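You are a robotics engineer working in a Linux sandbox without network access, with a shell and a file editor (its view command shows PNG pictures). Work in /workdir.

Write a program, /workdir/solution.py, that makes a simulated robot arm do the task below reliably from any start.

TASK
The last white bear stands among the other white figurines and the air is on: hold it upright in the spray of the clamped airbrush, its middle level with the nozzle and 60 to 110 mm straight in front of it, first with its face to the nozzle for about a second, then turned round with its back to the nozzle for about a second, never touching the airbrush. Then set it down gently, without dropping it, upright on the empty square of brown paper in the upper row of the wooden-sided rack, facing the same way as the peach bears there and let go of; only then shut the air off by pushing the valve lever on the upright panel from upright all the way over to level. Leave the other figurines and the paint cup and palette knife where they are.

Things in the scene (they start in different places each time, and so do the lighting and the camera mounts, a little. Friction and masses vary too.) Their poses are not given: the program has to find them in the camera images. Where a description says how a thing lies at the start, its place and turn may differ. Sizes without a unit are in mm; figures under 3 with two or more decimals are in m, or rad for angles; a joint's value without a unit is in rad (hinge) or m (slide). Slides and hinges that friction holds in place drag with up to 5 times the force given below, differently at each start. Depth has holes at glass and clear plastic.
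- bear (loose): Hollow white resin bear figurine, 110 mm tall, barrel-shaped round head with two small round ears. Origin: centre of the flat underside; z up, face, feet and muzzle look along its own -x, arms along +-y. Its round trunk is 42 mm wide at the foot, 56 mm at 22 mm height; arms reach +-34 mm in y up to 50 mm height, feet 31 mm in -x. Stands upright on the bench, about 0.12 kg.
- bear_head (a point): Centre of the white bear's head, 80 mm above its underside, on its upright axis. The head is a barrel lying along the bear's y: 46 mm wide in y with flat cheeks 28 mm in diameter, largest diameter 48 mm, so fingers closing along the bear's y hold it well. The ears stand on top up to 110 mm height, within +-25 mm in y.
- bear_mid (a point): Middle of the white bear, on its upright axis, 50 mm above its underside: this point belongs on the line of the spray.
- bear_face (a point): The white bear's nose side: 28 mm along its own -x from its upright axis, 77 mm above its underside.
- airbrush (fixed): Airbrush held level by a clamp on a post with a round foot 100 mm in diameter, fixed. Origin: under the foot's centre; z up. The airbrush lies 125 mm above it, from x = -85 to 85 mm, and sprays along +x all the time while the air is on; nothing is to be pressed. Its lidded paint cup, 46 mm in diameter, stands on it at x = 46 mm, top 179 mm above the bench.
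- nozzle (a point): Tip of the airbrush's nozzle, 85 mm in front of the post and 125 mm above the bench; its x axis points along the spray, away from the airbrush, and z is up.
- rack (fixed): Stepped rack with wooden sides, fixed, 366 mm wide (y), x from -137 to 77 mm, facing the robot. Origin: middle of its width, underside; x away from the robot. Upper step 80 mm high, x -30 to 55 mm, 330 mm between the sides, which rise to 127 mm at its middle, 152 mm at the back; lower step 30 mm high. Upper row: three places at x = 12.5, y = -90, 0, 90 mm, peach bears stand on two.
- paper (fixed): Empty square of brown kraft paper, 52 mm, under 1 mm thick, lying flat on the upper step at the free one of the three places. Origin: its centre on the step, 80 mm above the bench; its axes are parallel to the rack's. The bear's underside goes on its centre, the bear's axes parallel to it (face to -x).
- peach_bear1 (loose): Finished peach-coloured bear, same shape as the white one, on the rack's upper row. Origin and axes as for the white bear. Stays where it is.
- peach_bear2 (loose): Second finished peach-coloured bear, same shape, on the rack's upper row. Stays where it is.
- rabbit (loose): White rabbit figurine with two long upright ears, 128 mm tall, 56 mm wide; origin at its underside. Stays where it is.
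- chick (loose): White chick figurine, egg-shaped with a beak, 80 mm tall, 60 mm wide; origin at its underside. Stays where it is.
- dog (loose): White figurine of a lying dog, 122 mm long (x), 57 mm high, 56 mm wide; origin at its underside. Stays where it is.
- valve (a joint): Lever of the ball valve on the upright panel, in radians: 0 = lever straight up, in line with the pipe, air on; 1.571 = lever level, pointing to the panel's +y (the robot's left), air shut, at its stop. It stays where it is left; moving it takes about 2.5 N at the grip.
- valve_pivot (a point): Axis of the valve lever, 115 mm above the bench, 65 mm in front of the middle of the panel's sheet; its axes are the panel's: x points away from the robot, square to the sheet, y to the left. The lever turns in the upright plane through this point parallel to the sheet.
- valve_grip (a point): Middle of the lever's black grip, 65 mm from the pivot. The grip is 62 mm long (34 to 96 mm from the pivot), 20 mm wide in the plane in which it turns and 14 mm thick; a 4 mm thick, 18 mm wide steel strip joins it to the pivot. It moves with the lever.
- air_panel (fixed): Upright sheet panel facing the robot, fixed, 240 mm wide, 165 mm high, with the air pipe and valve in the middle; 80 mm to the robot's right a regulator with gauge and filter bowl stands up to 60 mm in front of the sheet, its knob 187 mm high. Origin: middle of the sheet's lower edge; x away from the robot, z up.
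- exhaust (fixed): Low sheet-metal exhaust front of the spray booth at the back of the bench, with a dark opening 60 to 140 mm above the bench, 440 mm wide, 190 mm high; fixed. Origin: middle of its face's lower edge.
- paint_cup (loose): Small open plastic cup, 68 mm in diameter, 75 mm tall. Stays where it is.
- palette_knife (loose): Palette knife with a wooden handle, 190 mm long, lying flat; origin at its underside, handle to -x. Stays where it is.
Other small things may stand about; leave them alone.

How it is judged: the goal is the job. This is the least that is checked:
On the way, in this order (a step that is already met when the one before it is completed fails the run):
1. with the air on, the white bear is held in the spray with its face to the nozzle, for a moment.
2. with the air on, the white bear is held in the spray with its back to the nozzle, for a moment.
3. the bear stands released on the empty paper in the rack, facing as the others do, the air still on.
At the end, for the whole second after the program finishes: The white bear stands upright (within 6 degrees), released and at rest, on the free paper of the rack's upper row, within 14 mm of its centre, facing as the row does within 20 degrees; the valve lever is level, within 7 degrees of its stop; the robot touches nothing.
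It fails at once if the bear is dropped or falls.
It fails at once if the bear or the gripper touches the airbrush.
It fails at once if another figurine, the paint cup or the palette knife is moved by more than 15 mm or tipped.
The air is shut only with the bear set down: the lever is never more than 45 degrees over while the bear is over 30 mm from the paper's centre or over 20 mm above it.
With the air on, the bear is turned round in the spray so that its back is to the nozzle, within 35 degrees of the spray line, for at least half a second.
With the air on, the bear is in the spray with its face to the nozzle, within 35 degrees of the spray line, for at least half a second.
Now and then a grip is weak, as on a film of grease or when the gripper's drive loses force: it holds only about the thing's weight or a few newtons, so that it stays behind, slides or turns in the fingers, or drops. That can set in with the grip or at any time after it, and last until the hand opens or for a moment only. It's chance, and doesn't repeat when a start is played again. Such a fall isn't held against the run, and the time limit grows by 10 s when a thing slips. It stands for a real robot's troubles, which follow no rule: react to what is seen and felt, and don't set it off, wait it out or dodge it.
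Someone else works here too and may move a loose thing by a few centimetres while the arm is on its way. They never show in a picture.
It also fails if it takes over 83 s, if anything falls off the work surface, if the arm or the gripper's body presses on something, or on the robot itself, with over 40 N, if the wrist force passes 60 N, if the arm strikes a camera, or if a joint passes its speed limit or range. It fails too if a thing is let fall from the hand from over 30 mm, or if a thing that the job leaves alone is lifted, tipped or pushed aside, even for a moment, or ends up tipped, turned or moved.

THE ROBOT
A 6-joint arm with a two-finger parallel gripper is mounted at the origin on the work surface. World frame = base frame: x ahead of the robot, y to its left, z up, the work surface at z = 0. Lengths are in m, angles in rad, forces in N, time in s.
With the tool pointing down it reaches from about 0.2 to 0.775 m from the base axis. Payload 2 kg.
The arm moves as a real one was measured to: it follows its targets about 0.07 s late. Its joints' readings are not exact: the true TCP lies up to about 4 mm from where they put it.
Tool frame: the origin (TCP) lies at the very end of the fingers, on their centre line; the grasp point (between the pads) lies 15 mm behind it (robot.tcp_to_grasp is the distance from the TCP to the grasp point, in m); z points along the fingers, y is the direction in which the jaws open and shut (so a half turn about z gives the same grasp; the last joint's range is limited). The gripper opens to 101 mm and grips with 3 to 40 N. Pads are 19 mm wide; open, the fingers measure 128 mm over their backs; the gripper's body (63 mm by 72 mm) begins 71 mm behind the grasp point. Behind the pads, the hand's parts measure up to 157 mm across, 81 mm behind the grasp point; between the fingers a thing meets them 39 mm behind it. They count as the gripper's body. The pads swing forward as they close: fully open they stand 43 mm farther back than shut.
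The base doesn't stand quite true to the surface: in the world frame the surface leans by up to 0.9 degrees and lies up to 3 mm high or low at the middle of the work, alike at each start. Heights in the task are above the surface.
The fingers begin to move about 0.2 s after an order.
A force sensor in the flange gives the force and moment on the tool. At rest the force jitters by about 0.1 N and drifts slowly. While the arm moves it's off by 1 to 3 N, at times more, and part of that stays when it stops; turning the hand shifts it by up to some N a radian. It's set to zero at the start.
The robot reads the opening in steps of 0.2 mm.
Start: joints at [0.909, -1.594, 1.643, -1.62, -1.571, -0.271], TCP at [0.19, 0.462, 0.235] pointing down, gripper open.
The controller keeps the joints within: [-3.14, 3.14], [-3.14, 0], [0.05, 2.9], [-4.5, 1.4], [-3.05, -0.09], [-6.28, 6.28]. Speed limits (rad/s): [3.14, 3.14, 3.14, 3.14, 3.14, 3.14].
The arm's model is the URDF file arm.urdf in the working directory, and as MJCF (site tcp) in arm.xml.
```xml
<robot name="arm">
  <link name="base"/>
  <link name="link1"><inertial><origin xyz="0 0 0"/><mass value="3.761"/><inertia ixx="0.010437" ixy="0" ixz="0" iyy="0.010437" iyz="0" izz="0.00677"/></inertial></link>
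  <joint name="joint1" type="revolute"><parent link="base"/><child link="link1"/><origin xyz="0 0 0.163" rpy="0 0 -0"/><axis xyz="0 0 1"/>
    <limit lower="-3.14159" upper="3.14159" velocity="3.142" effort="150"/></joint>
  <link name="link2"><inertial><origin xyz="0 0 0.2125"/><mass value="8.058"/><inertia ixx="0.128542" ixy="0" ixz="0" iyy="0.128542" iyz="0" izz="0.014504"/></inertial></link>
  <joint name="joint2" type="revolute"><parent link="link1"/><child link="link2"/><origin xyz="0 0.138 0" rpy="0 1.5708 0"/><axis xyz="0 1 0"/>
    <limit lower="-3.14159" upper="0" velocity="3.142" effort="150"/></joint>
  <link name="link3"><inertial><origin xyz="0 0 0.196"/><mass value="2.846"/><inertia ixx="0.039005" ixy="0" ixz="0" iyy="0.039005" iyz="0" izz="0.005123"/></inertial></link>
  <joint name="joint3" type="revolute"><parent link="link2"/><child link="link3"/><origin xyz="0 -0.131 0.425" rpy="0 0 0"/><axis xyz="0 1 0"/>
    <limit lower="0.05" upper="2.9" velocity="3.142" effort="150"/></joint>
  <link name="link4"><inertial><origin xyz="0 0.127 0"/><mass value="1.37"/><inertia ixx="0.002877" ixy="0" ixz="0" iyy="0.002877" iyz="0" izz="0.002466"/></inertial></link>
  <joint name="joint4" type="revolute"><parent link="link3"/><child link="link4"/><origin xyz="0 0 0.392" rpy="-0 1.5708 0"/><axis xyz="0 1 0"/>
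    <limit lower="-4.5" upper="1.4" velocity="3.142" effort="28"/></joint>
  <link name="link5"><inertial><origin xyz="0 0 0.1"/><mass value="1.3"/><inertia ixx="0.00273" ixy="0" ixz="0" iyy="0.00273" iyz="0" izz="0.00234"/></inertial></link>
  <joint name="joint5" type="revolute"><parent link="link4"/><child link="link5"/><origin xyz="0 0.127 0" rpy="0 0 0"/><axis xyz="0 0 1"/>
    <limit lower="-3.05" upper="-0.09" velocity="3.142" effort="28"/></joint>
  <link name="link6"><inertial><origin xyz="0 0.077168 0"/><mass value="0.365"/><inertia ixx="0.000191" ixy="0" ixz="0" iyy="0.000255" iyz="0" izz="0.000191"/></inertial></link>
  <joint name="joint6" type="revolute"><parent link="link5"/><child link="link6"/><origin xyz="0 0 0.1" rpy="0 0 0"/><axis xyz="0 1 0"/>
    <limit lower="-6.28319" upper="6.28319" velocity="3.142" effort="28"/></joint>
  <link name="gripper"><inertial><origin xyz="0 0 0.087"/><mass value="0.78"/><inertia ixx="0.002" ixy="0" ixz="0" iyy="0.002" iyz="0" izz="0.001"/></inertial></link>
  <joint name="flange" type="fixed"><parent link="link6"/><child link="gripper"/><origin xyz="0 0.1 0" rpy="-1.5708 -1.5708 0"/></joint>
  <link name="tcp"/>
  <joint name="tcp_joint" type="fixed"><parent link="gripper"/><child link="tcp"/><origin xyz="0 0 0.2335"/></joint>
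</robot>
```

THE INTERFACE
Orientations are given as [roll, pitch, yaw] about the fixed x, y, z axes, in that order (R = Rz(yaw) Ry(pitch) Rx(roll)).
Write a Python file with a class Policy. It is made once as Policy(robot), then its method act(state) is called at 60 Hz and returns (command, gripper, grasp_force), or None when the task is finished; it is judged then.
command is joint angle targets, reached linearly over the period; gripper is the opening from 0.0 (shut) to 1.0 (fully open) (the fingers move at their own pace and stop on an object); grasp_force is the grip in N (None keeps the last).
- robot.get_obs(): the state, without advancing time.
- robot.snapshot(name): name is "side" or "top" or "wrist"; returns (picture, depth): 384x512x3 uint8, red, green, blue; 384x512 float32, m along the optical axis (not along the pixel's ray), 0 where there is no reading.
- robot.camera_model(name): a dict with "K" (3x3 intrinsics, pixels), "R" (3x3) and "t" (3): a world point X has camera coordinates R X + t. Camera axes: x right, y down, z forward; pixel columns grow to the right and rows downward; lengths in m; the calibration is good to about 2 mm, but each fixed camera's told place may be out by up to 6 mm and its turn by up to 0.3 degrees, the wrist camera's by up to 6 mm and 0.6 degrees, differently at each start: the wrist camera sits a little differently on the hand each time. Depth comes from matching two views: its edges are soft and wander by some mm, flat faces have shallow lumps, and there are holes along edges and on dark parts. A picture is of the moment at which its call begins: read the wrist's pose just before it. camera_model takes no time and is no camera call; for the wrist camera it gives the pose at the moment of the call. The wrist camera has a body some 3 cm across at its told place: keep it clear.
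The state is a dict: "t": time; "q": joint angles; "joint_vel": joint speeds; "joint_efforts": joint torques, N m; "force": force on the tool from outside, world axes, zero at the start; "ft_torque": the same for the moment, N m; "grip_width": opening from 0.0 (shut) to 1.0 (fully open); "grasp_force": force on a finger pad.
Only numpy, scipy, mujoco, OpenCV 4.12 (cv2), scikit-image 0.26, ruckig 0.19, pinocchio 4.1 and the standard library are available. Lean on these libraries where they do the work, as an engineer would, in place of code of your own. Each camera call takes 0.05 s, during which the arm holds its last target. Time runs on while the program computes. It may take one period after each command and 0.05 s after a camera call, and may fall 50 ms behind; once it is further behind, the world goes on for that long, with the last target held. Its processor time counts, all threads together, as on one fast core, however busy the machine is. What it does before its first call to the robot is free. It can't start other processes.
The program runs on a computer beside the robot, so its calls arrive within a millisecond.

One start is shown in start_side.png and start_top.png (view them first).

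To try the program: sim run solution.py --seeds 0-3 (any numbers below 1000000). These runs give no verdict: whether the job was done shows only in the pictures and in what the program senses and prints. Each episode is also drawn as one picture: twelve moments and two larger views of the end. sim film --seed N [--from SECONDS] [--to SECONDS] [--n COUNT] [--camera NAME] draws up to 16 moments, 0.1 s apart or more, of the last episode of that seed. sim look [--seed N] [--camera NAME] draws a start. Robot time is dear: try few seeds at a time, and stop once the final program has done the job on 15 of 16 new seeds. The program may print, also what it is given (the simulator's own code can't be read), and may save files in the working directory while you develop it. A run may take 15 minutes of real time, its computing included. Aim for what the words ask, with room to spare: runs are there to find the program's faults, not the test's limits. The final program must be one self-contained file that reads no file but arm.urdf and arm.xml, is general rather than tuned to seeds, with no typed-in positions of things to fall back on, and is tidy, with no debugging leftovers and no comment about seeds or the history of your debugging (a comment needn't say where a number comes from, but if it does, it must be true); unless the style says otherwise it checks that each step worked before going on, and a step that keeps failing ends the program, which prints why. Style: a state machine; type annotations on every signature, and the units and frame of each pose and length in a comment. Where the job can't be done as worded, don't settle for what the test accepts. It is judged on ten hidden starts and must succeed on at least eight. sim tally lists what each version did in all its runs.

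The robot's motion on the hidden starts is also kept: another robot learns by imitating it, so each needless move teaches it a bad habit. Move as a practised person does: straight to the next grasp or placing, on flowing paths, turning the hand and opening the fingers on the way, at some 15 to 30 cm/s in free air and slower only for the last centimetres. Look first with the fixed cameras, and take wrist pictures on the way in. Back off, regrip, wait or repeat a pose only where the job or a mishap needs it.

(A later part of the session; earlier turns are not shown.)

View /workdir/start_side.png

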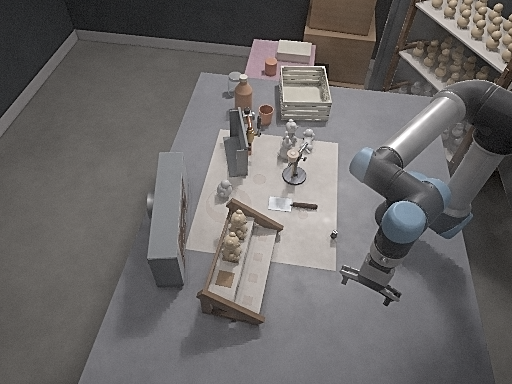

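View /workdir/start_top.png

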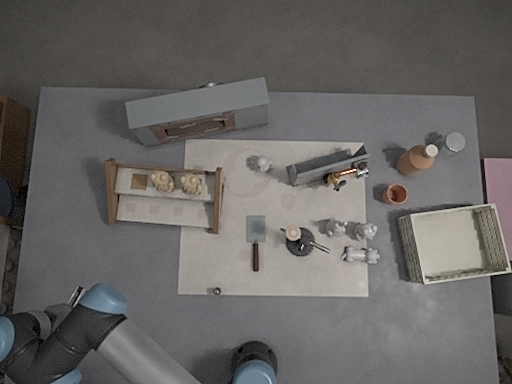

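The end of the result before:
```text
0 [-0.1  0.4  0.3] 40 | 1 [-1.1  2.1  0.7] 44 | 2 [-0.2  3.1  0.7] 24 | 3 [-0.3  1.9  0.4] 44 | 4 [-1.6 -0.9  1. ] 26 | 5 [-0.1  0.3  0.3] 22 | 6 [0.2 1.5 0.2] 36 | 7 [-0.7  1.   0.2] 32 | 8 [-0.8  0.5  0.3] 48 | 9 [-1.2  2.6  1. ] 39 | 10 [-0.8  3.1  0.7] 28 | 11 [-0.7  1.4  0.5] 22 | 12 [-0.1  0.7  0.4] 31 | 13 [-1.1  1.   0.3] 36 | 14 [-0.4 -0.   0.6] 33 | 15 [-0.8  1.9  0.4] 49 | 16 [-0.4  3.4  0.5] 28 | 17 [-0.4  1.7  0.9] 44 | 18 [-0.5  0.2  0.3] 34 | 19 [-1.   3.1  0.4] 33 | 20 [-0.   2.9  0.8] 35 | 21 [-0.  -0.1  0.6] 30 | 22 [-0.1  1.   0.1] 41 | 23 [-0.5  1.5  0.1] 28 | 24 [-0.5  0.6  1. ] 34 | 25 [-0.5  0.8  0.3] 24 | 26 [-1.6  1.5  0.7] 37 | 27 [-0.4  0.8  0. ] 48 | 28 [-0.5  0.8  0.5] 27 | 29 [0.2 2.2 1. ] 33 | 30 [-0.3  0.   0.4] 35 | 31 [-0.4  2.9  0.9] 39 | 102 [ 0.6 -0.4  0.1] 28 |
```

```bash
cd /workdir; sim run solution.py --seeds 200-207 | tee dev/final2.log; cat > dev/cs.py <<'P'
import cv2,numpy as np,re,sys
f=re.findall(r'picture: (\S+)',open(sys.argv[1]).read())
for k in range(0,len(f),4): cv2.imwrite(f'/workdir/pics/cs{k//4}.png',np.vstack([cv2.imread(p)[675:] for p in f[k:k+4]]))
P
python dev/cs.py dev/final2.log
```

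View /workdir/pics/cs0.png

View /workdir/pics/cs1.png

```text
seed 200: ran (21.23 s, 0.1 s of it while the program computed)
  peaks (forces smoothed over 0.04 s; joint_speed as a share of its limit): {'wrist_N': 10.88, 'joint_speed': 0.54}
  printed:
    Done: the bear is sprayed and racked, and the air is off.
seed 201: ran (20.53 s, 0.1 s of it while the program computed)
  peaks (forces smoothed over 0.04 s; joint_speed as a share of its limit): {'wrist_N': 13.53, 'joint_speed': 0.54}
  printed:
    Done: the bear is sprayed and racked, and the air is off.
seed 202: ran (20.42 s, 0.11 s of it while the program computed)
  peaks (forces smoothed over 0.04 s; joint_speed as a share of its limit): {'wrist_N': 11.88, 'joint_speed': 0.54}
  printed:
    Done: the bear is sprayed and racked, and the air is off.
seed 203: ran (20.54 s, 0.12 s of it while the program computed)
  peaks (forces smoothed over 0.04 s; joint_speed as a share of its limit): {'wrist_N': 14.93, 'joint_speed': 0.54}; upsets: ['bear was moved 23 mm at 3.2 s']
  printed:
    3.5 s: the bear is no longer where it was.
    Done: the bear is sprayed and racked, and the air is off.
seed 204: ran (20.43 s, 0.13 s of it while the program computed)
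  peaks (forces smoothed over 0.04 s; joint_speed as a share of its limit): {'wrist_N': 12.44, 'joint_speed': 0.54}
  printed:
    Done: the bear is sprayed and racked, and the air is off.
seed 205: ran (21.07 s, 0.1 s of it while the program computed)
  peaks (forces smoothed over 0.04 s; joint_speed as a share of its limit): {'wrist_N': 16.55, 'joint_speed': 0.56}; upsets: ['bear was moved 21 mm at 3.2 s']
  printed:
    3.7 s: the bear is no longer where it was.
    Done: the bear is sprayed and racked, and the air is off.
seed 206: ran (24.64 s, 0.12 s of it while the program computed)
  peaks (forces smoothed over 0.04 s; joint_speed as a share of its limit): {'wrist_N': 12.44, 'joint_speed': 0.54}; upsets: ['bear was moved 22 mm at 3.5 s']
  printed:
    3.9 s: the bear is no longer where it was.
    8.7 s: the grip is weak.
    Done: the bear is sprayed and racked, and the air is off.
seed 207: ran (20.74 s, 0.17 s of it while the program computed)
  peaks (forces smoothed over 0.04 s; joint_speed as a share of its limit): {'wrist_N': 12.66, 'joint_speed': 0.54}; upsets: ['bear was moved 16 mm at 2.5 s']
  printed:
    Done: the bear is sprayed and racked, and the air is off.
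seed 200 drawn, picture: /workdir/pics/film_84_200.png
seed 201 drawn, picture: /workdir/pics/film_84_201.png
seed 202 drawn, picture: /workdir/pics/film_84_202.png
seed 203 drawn, picture: /workdir/pics/film_84_203.png
seed 204 drawn, picture: /workdir/pics/film_84_204.png
seed 205 drawn, picture: /workdir/pics/film_84_205.png
seed 206 drawn, picture: /workdir/pics/film_84_206.png
seed 207 drawn, picture: /workdir/pics/film_84_207.png
8 run
```

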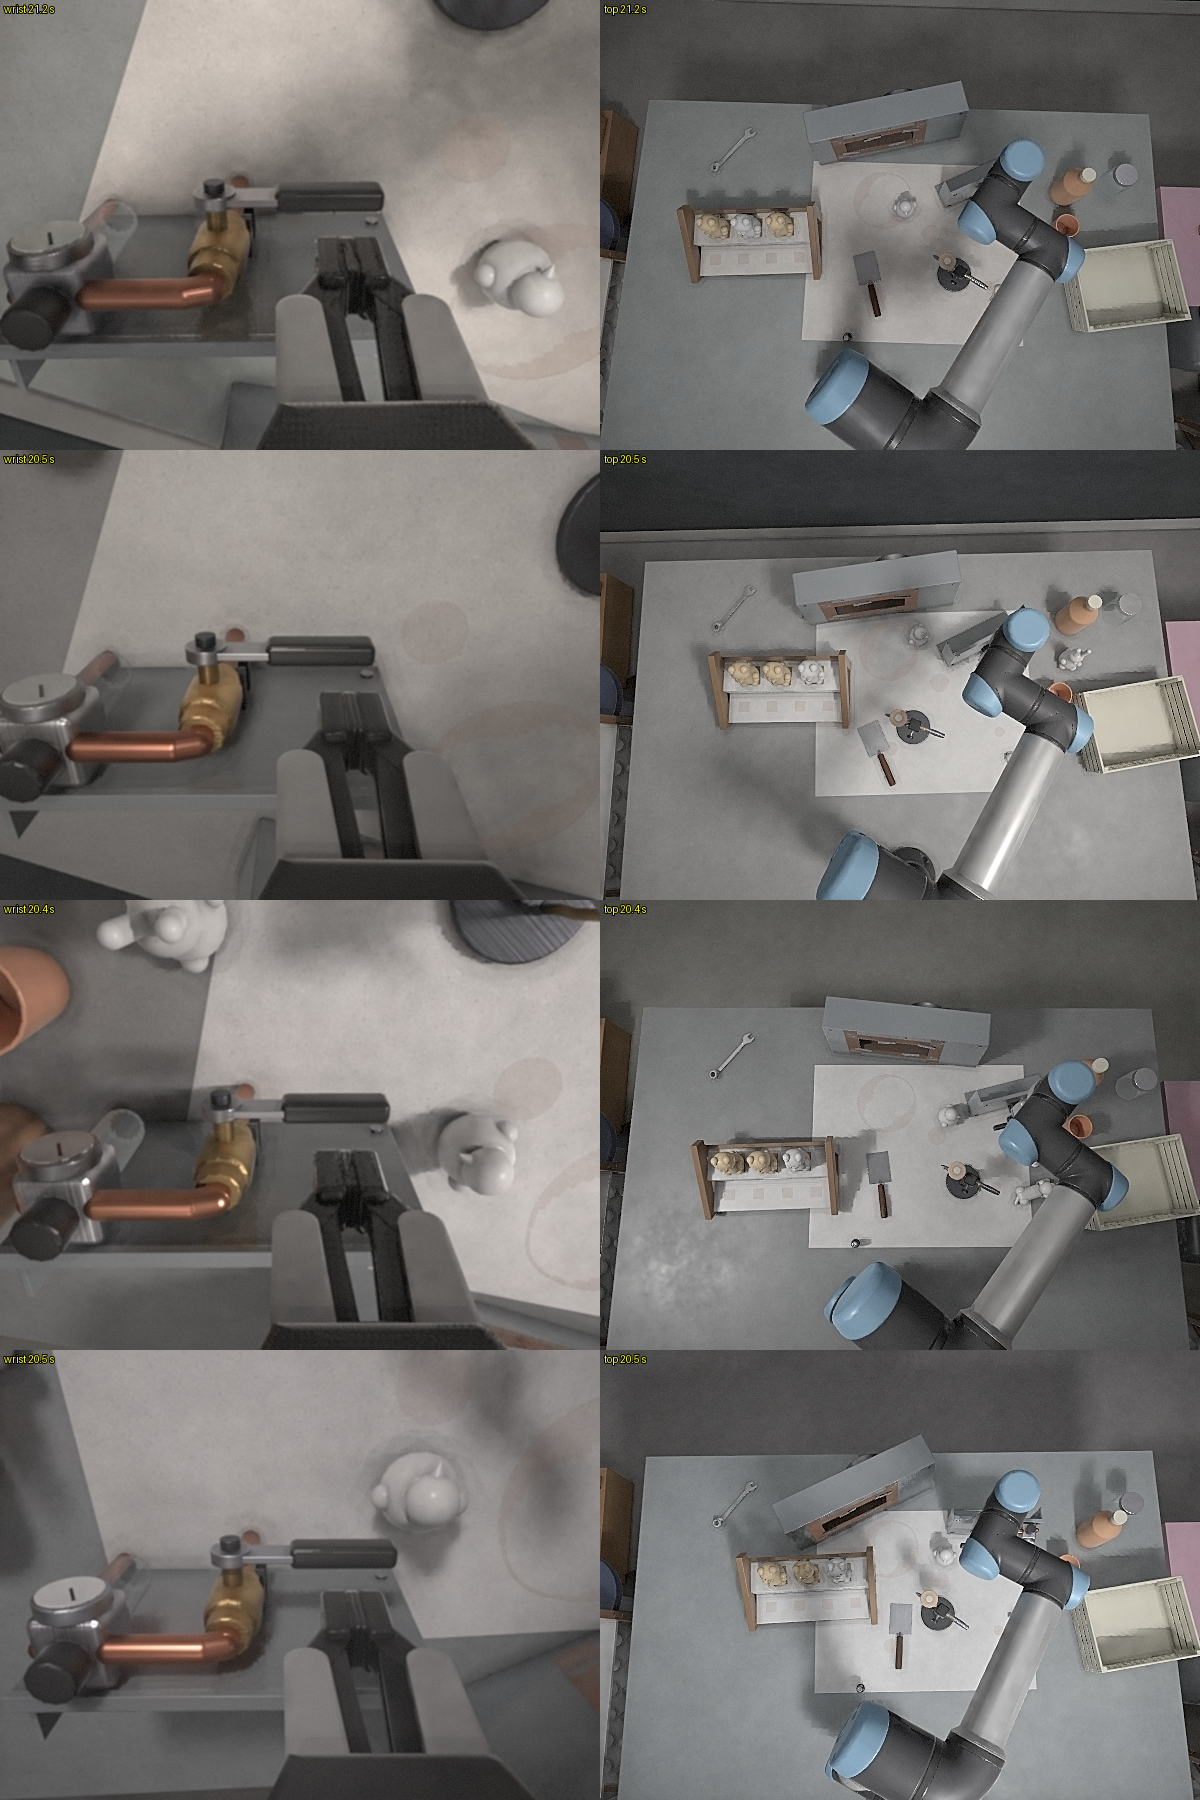

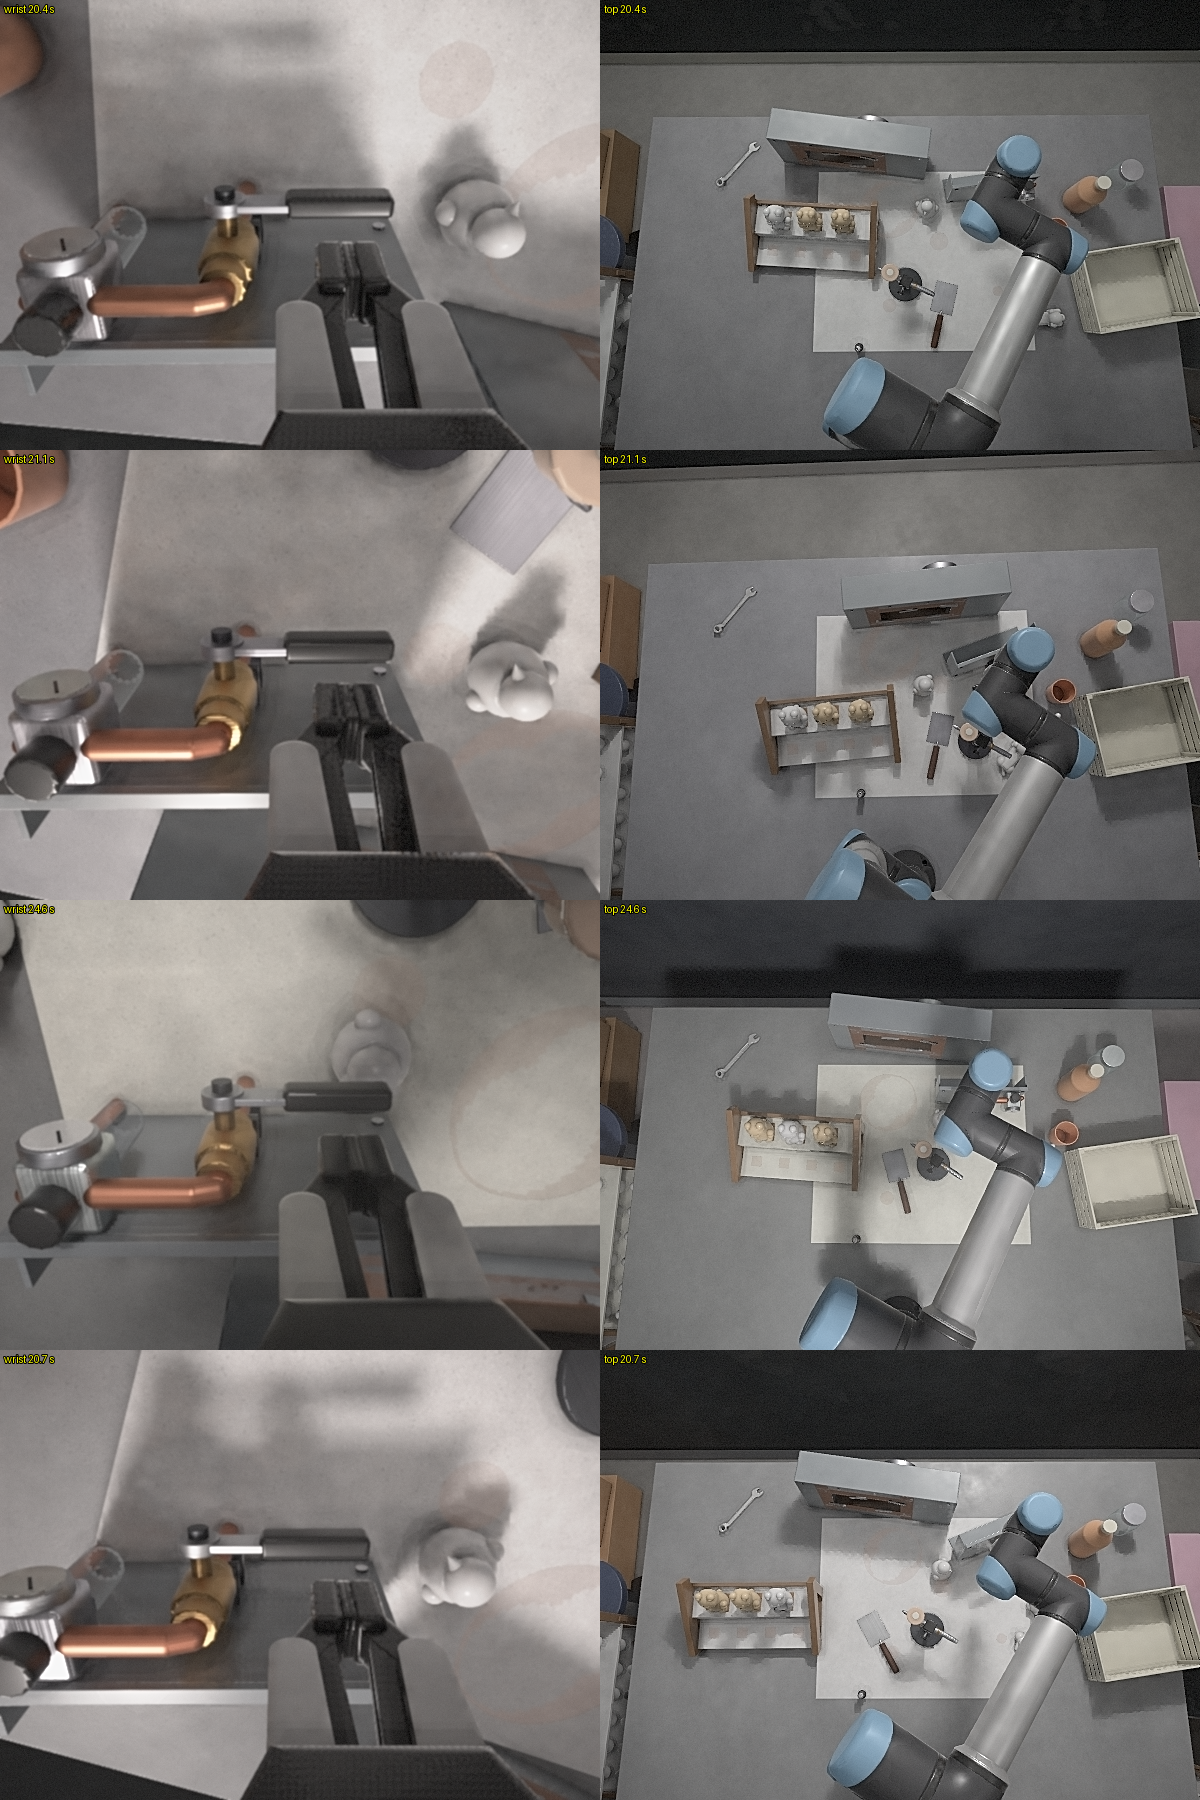

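```bash
cd /workdir; sim film --seed 206 --from 7.5 --to 16.5 --n 16 --camera side; sim film --seed 204 --from 5.5 --to 13 --n 16 --camera side
```

```text
picture: /workdir/pics/part_2_206.png
picture: /workdir/pics/part_3_204.png
```

View /workdir/pics/part_2_206.png

View /workdir/pics/part_3_204.png

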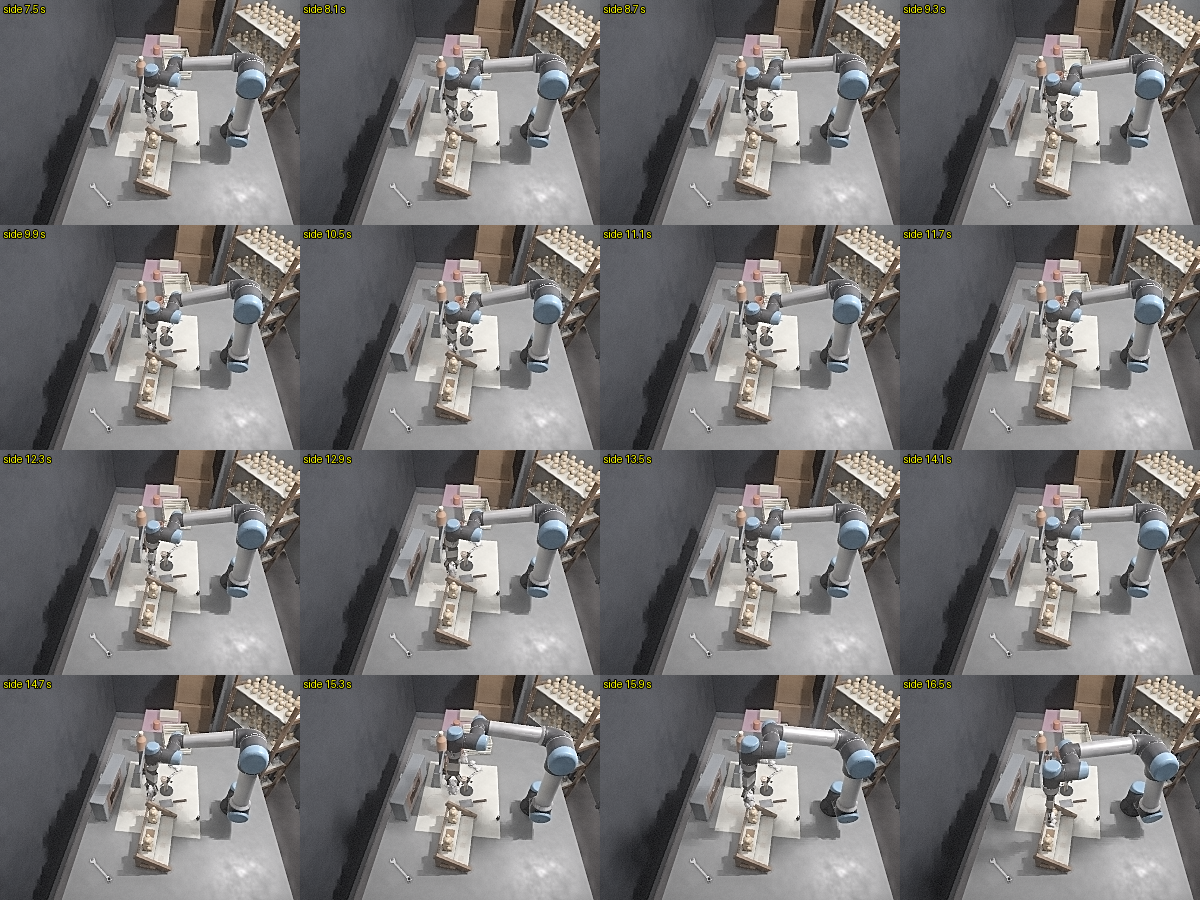

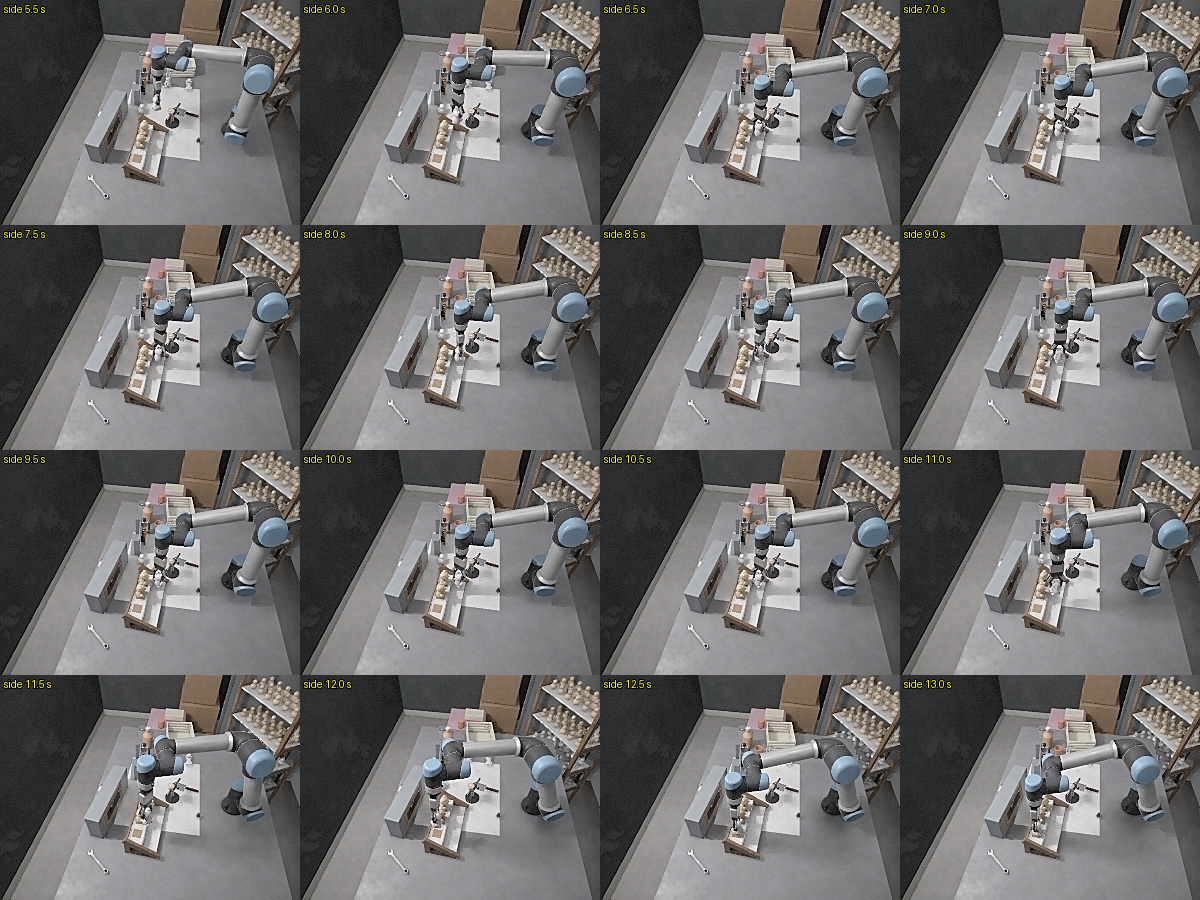

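```bash
cd /workdir; sim film --seed 204 --from 5.9 --to 11.9 --n 16 --camera wrist
```

View /workdir/pics/part_4_204.png

```text
picture: /workdir/pics/part_4_204.png
```

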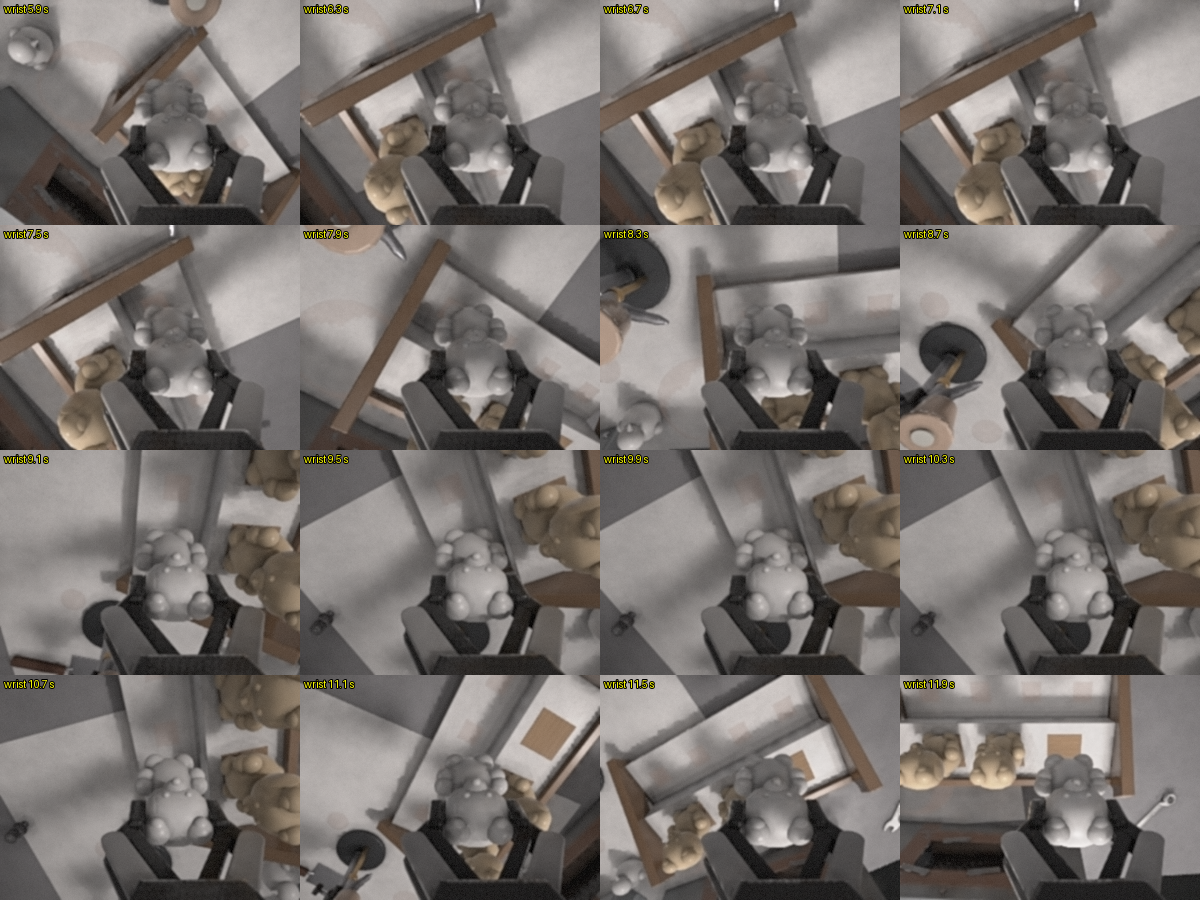

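```bash
cd /workdir; sim run solution.py --seeds 208-215 | tee dev/final3.log; python dev/cs.py dev/final3.log
```

View /workdir/pics/cs0.png

View /workdir/pics/cs1.png

```text
seed 208: ran (20.48 s, 0.12 s of it while the program computed)
  peaks (forces smoothed over 0.04 s; joint_speed as a share of its limit): {'wrist_N': 10.72, 'joint_speed': 0.54}
  printed:
    Done: the bear is sprayed and racked, and the air is off.
seed 209: ran (20.11 s, 0.09 s of it while the program computed)
  peaks (forces smoothed over 0.04 s; joint_speed as a share of its limit): {'wrist_N': 11.43, 'joint_speed': 0.54}
  printed:
    Done: the bear is sprayed and racked, and the air is off.
seed 210: ran (22.07 s, 0.12 s of it while the program computed)
  peaks (forces smoothed over 0.04 s; joint_speed as a share of its limit): {'wrist_N': 11.38, 'joint_speed': 0.54}; upsets: ['bear was moved 23 mm at 3.4 s']
  printed:
    4.2 s: the bear is no longer where it was.
    Done: the bear is sprayed and racked, and the air is off.
seed 211: ran (23.39 s, 0.16 s of it while the program computed)
  peaks (forces smoothed over 0.04 s; joint_speed as a share of its limit): {'wrist_N': 16.37, 'joint_speed': 0.54}; upsets: ['bear was moved 22 mm at 3.1 s']
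  printed:
    3.6 s: the bear is no longer where it was.
    5.4 s: the grip is weak.
    Done: the bear is sprayed and racked, and the air is off.
seed 212: ran (22.6 s, 0.12 s of it while the program computed)
  peaks (forces smoothed over 0.04 s; joint_speed as a share of its limit): {'wrist_N': 20.82, 'joint_speed': 0.54}
  printed:
    5.3 s: the grip is weak.
    Done: the bear is sprayed and racked, and the air is off.
seed 213: ran (21.58 s, 0.1 s of it while the program computed)
  peaks (forces smoothed over 0.04 s; joint_speed as a share of its limit): {'wrist_N': 16.41, 'joint_speed': 0.54}
  printed:
    Done: the bear is sprayed and racked, and the air is off.
seed 214: ran (20.71 s, 0.11 s of it while the program computed)
  peaks (forces smoothed over 0.04 s; joint_speed as a share of its limit): {'wrist_N': 14.94, 'joint_speed': 0.57}; upsets: ['bear was moved 24 mm at 2.8 s']
  printed:
    3.6 s: the bear is no longer where it was.
    Done: the bear is sprayed and racked, and the air is off.
seed 215: ran (21.51 s, 0.16 s of it while the program computed)
  peaks (forces smoothed over 0.04 s; joint_speed as a share of its limit): {'wrist_N': 9.35, 'joint_speed': 0.57}; upsets: ['bear was moved 25 mm at 3.1 s']
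  printed:
    4.0 s: the bear is no longer where it was.
    Done: the bear is sprayed and racked, and the air is off.
seed 208 drawn, picture: /workdir/pics/film_92_208.png
seed 209 drawn, picture: /workdir/pics/film_92_209.png
seed 210 drawn, picture: /workdir/pics/film_92_210.png
seed 211 drawn, picture: /workdir/pics/film_92_211.png
seed 212 drawn, picture: /workdir/pics/film_92_212.png
seed 213 drawn, picture: /workdir/pics/film_92_213.png
seed 214 drawn, picture: /workdir/pics/film_92_214.png
seed 215 drawn, picture: /workdir/pics/film_92_215.png
8 run
```

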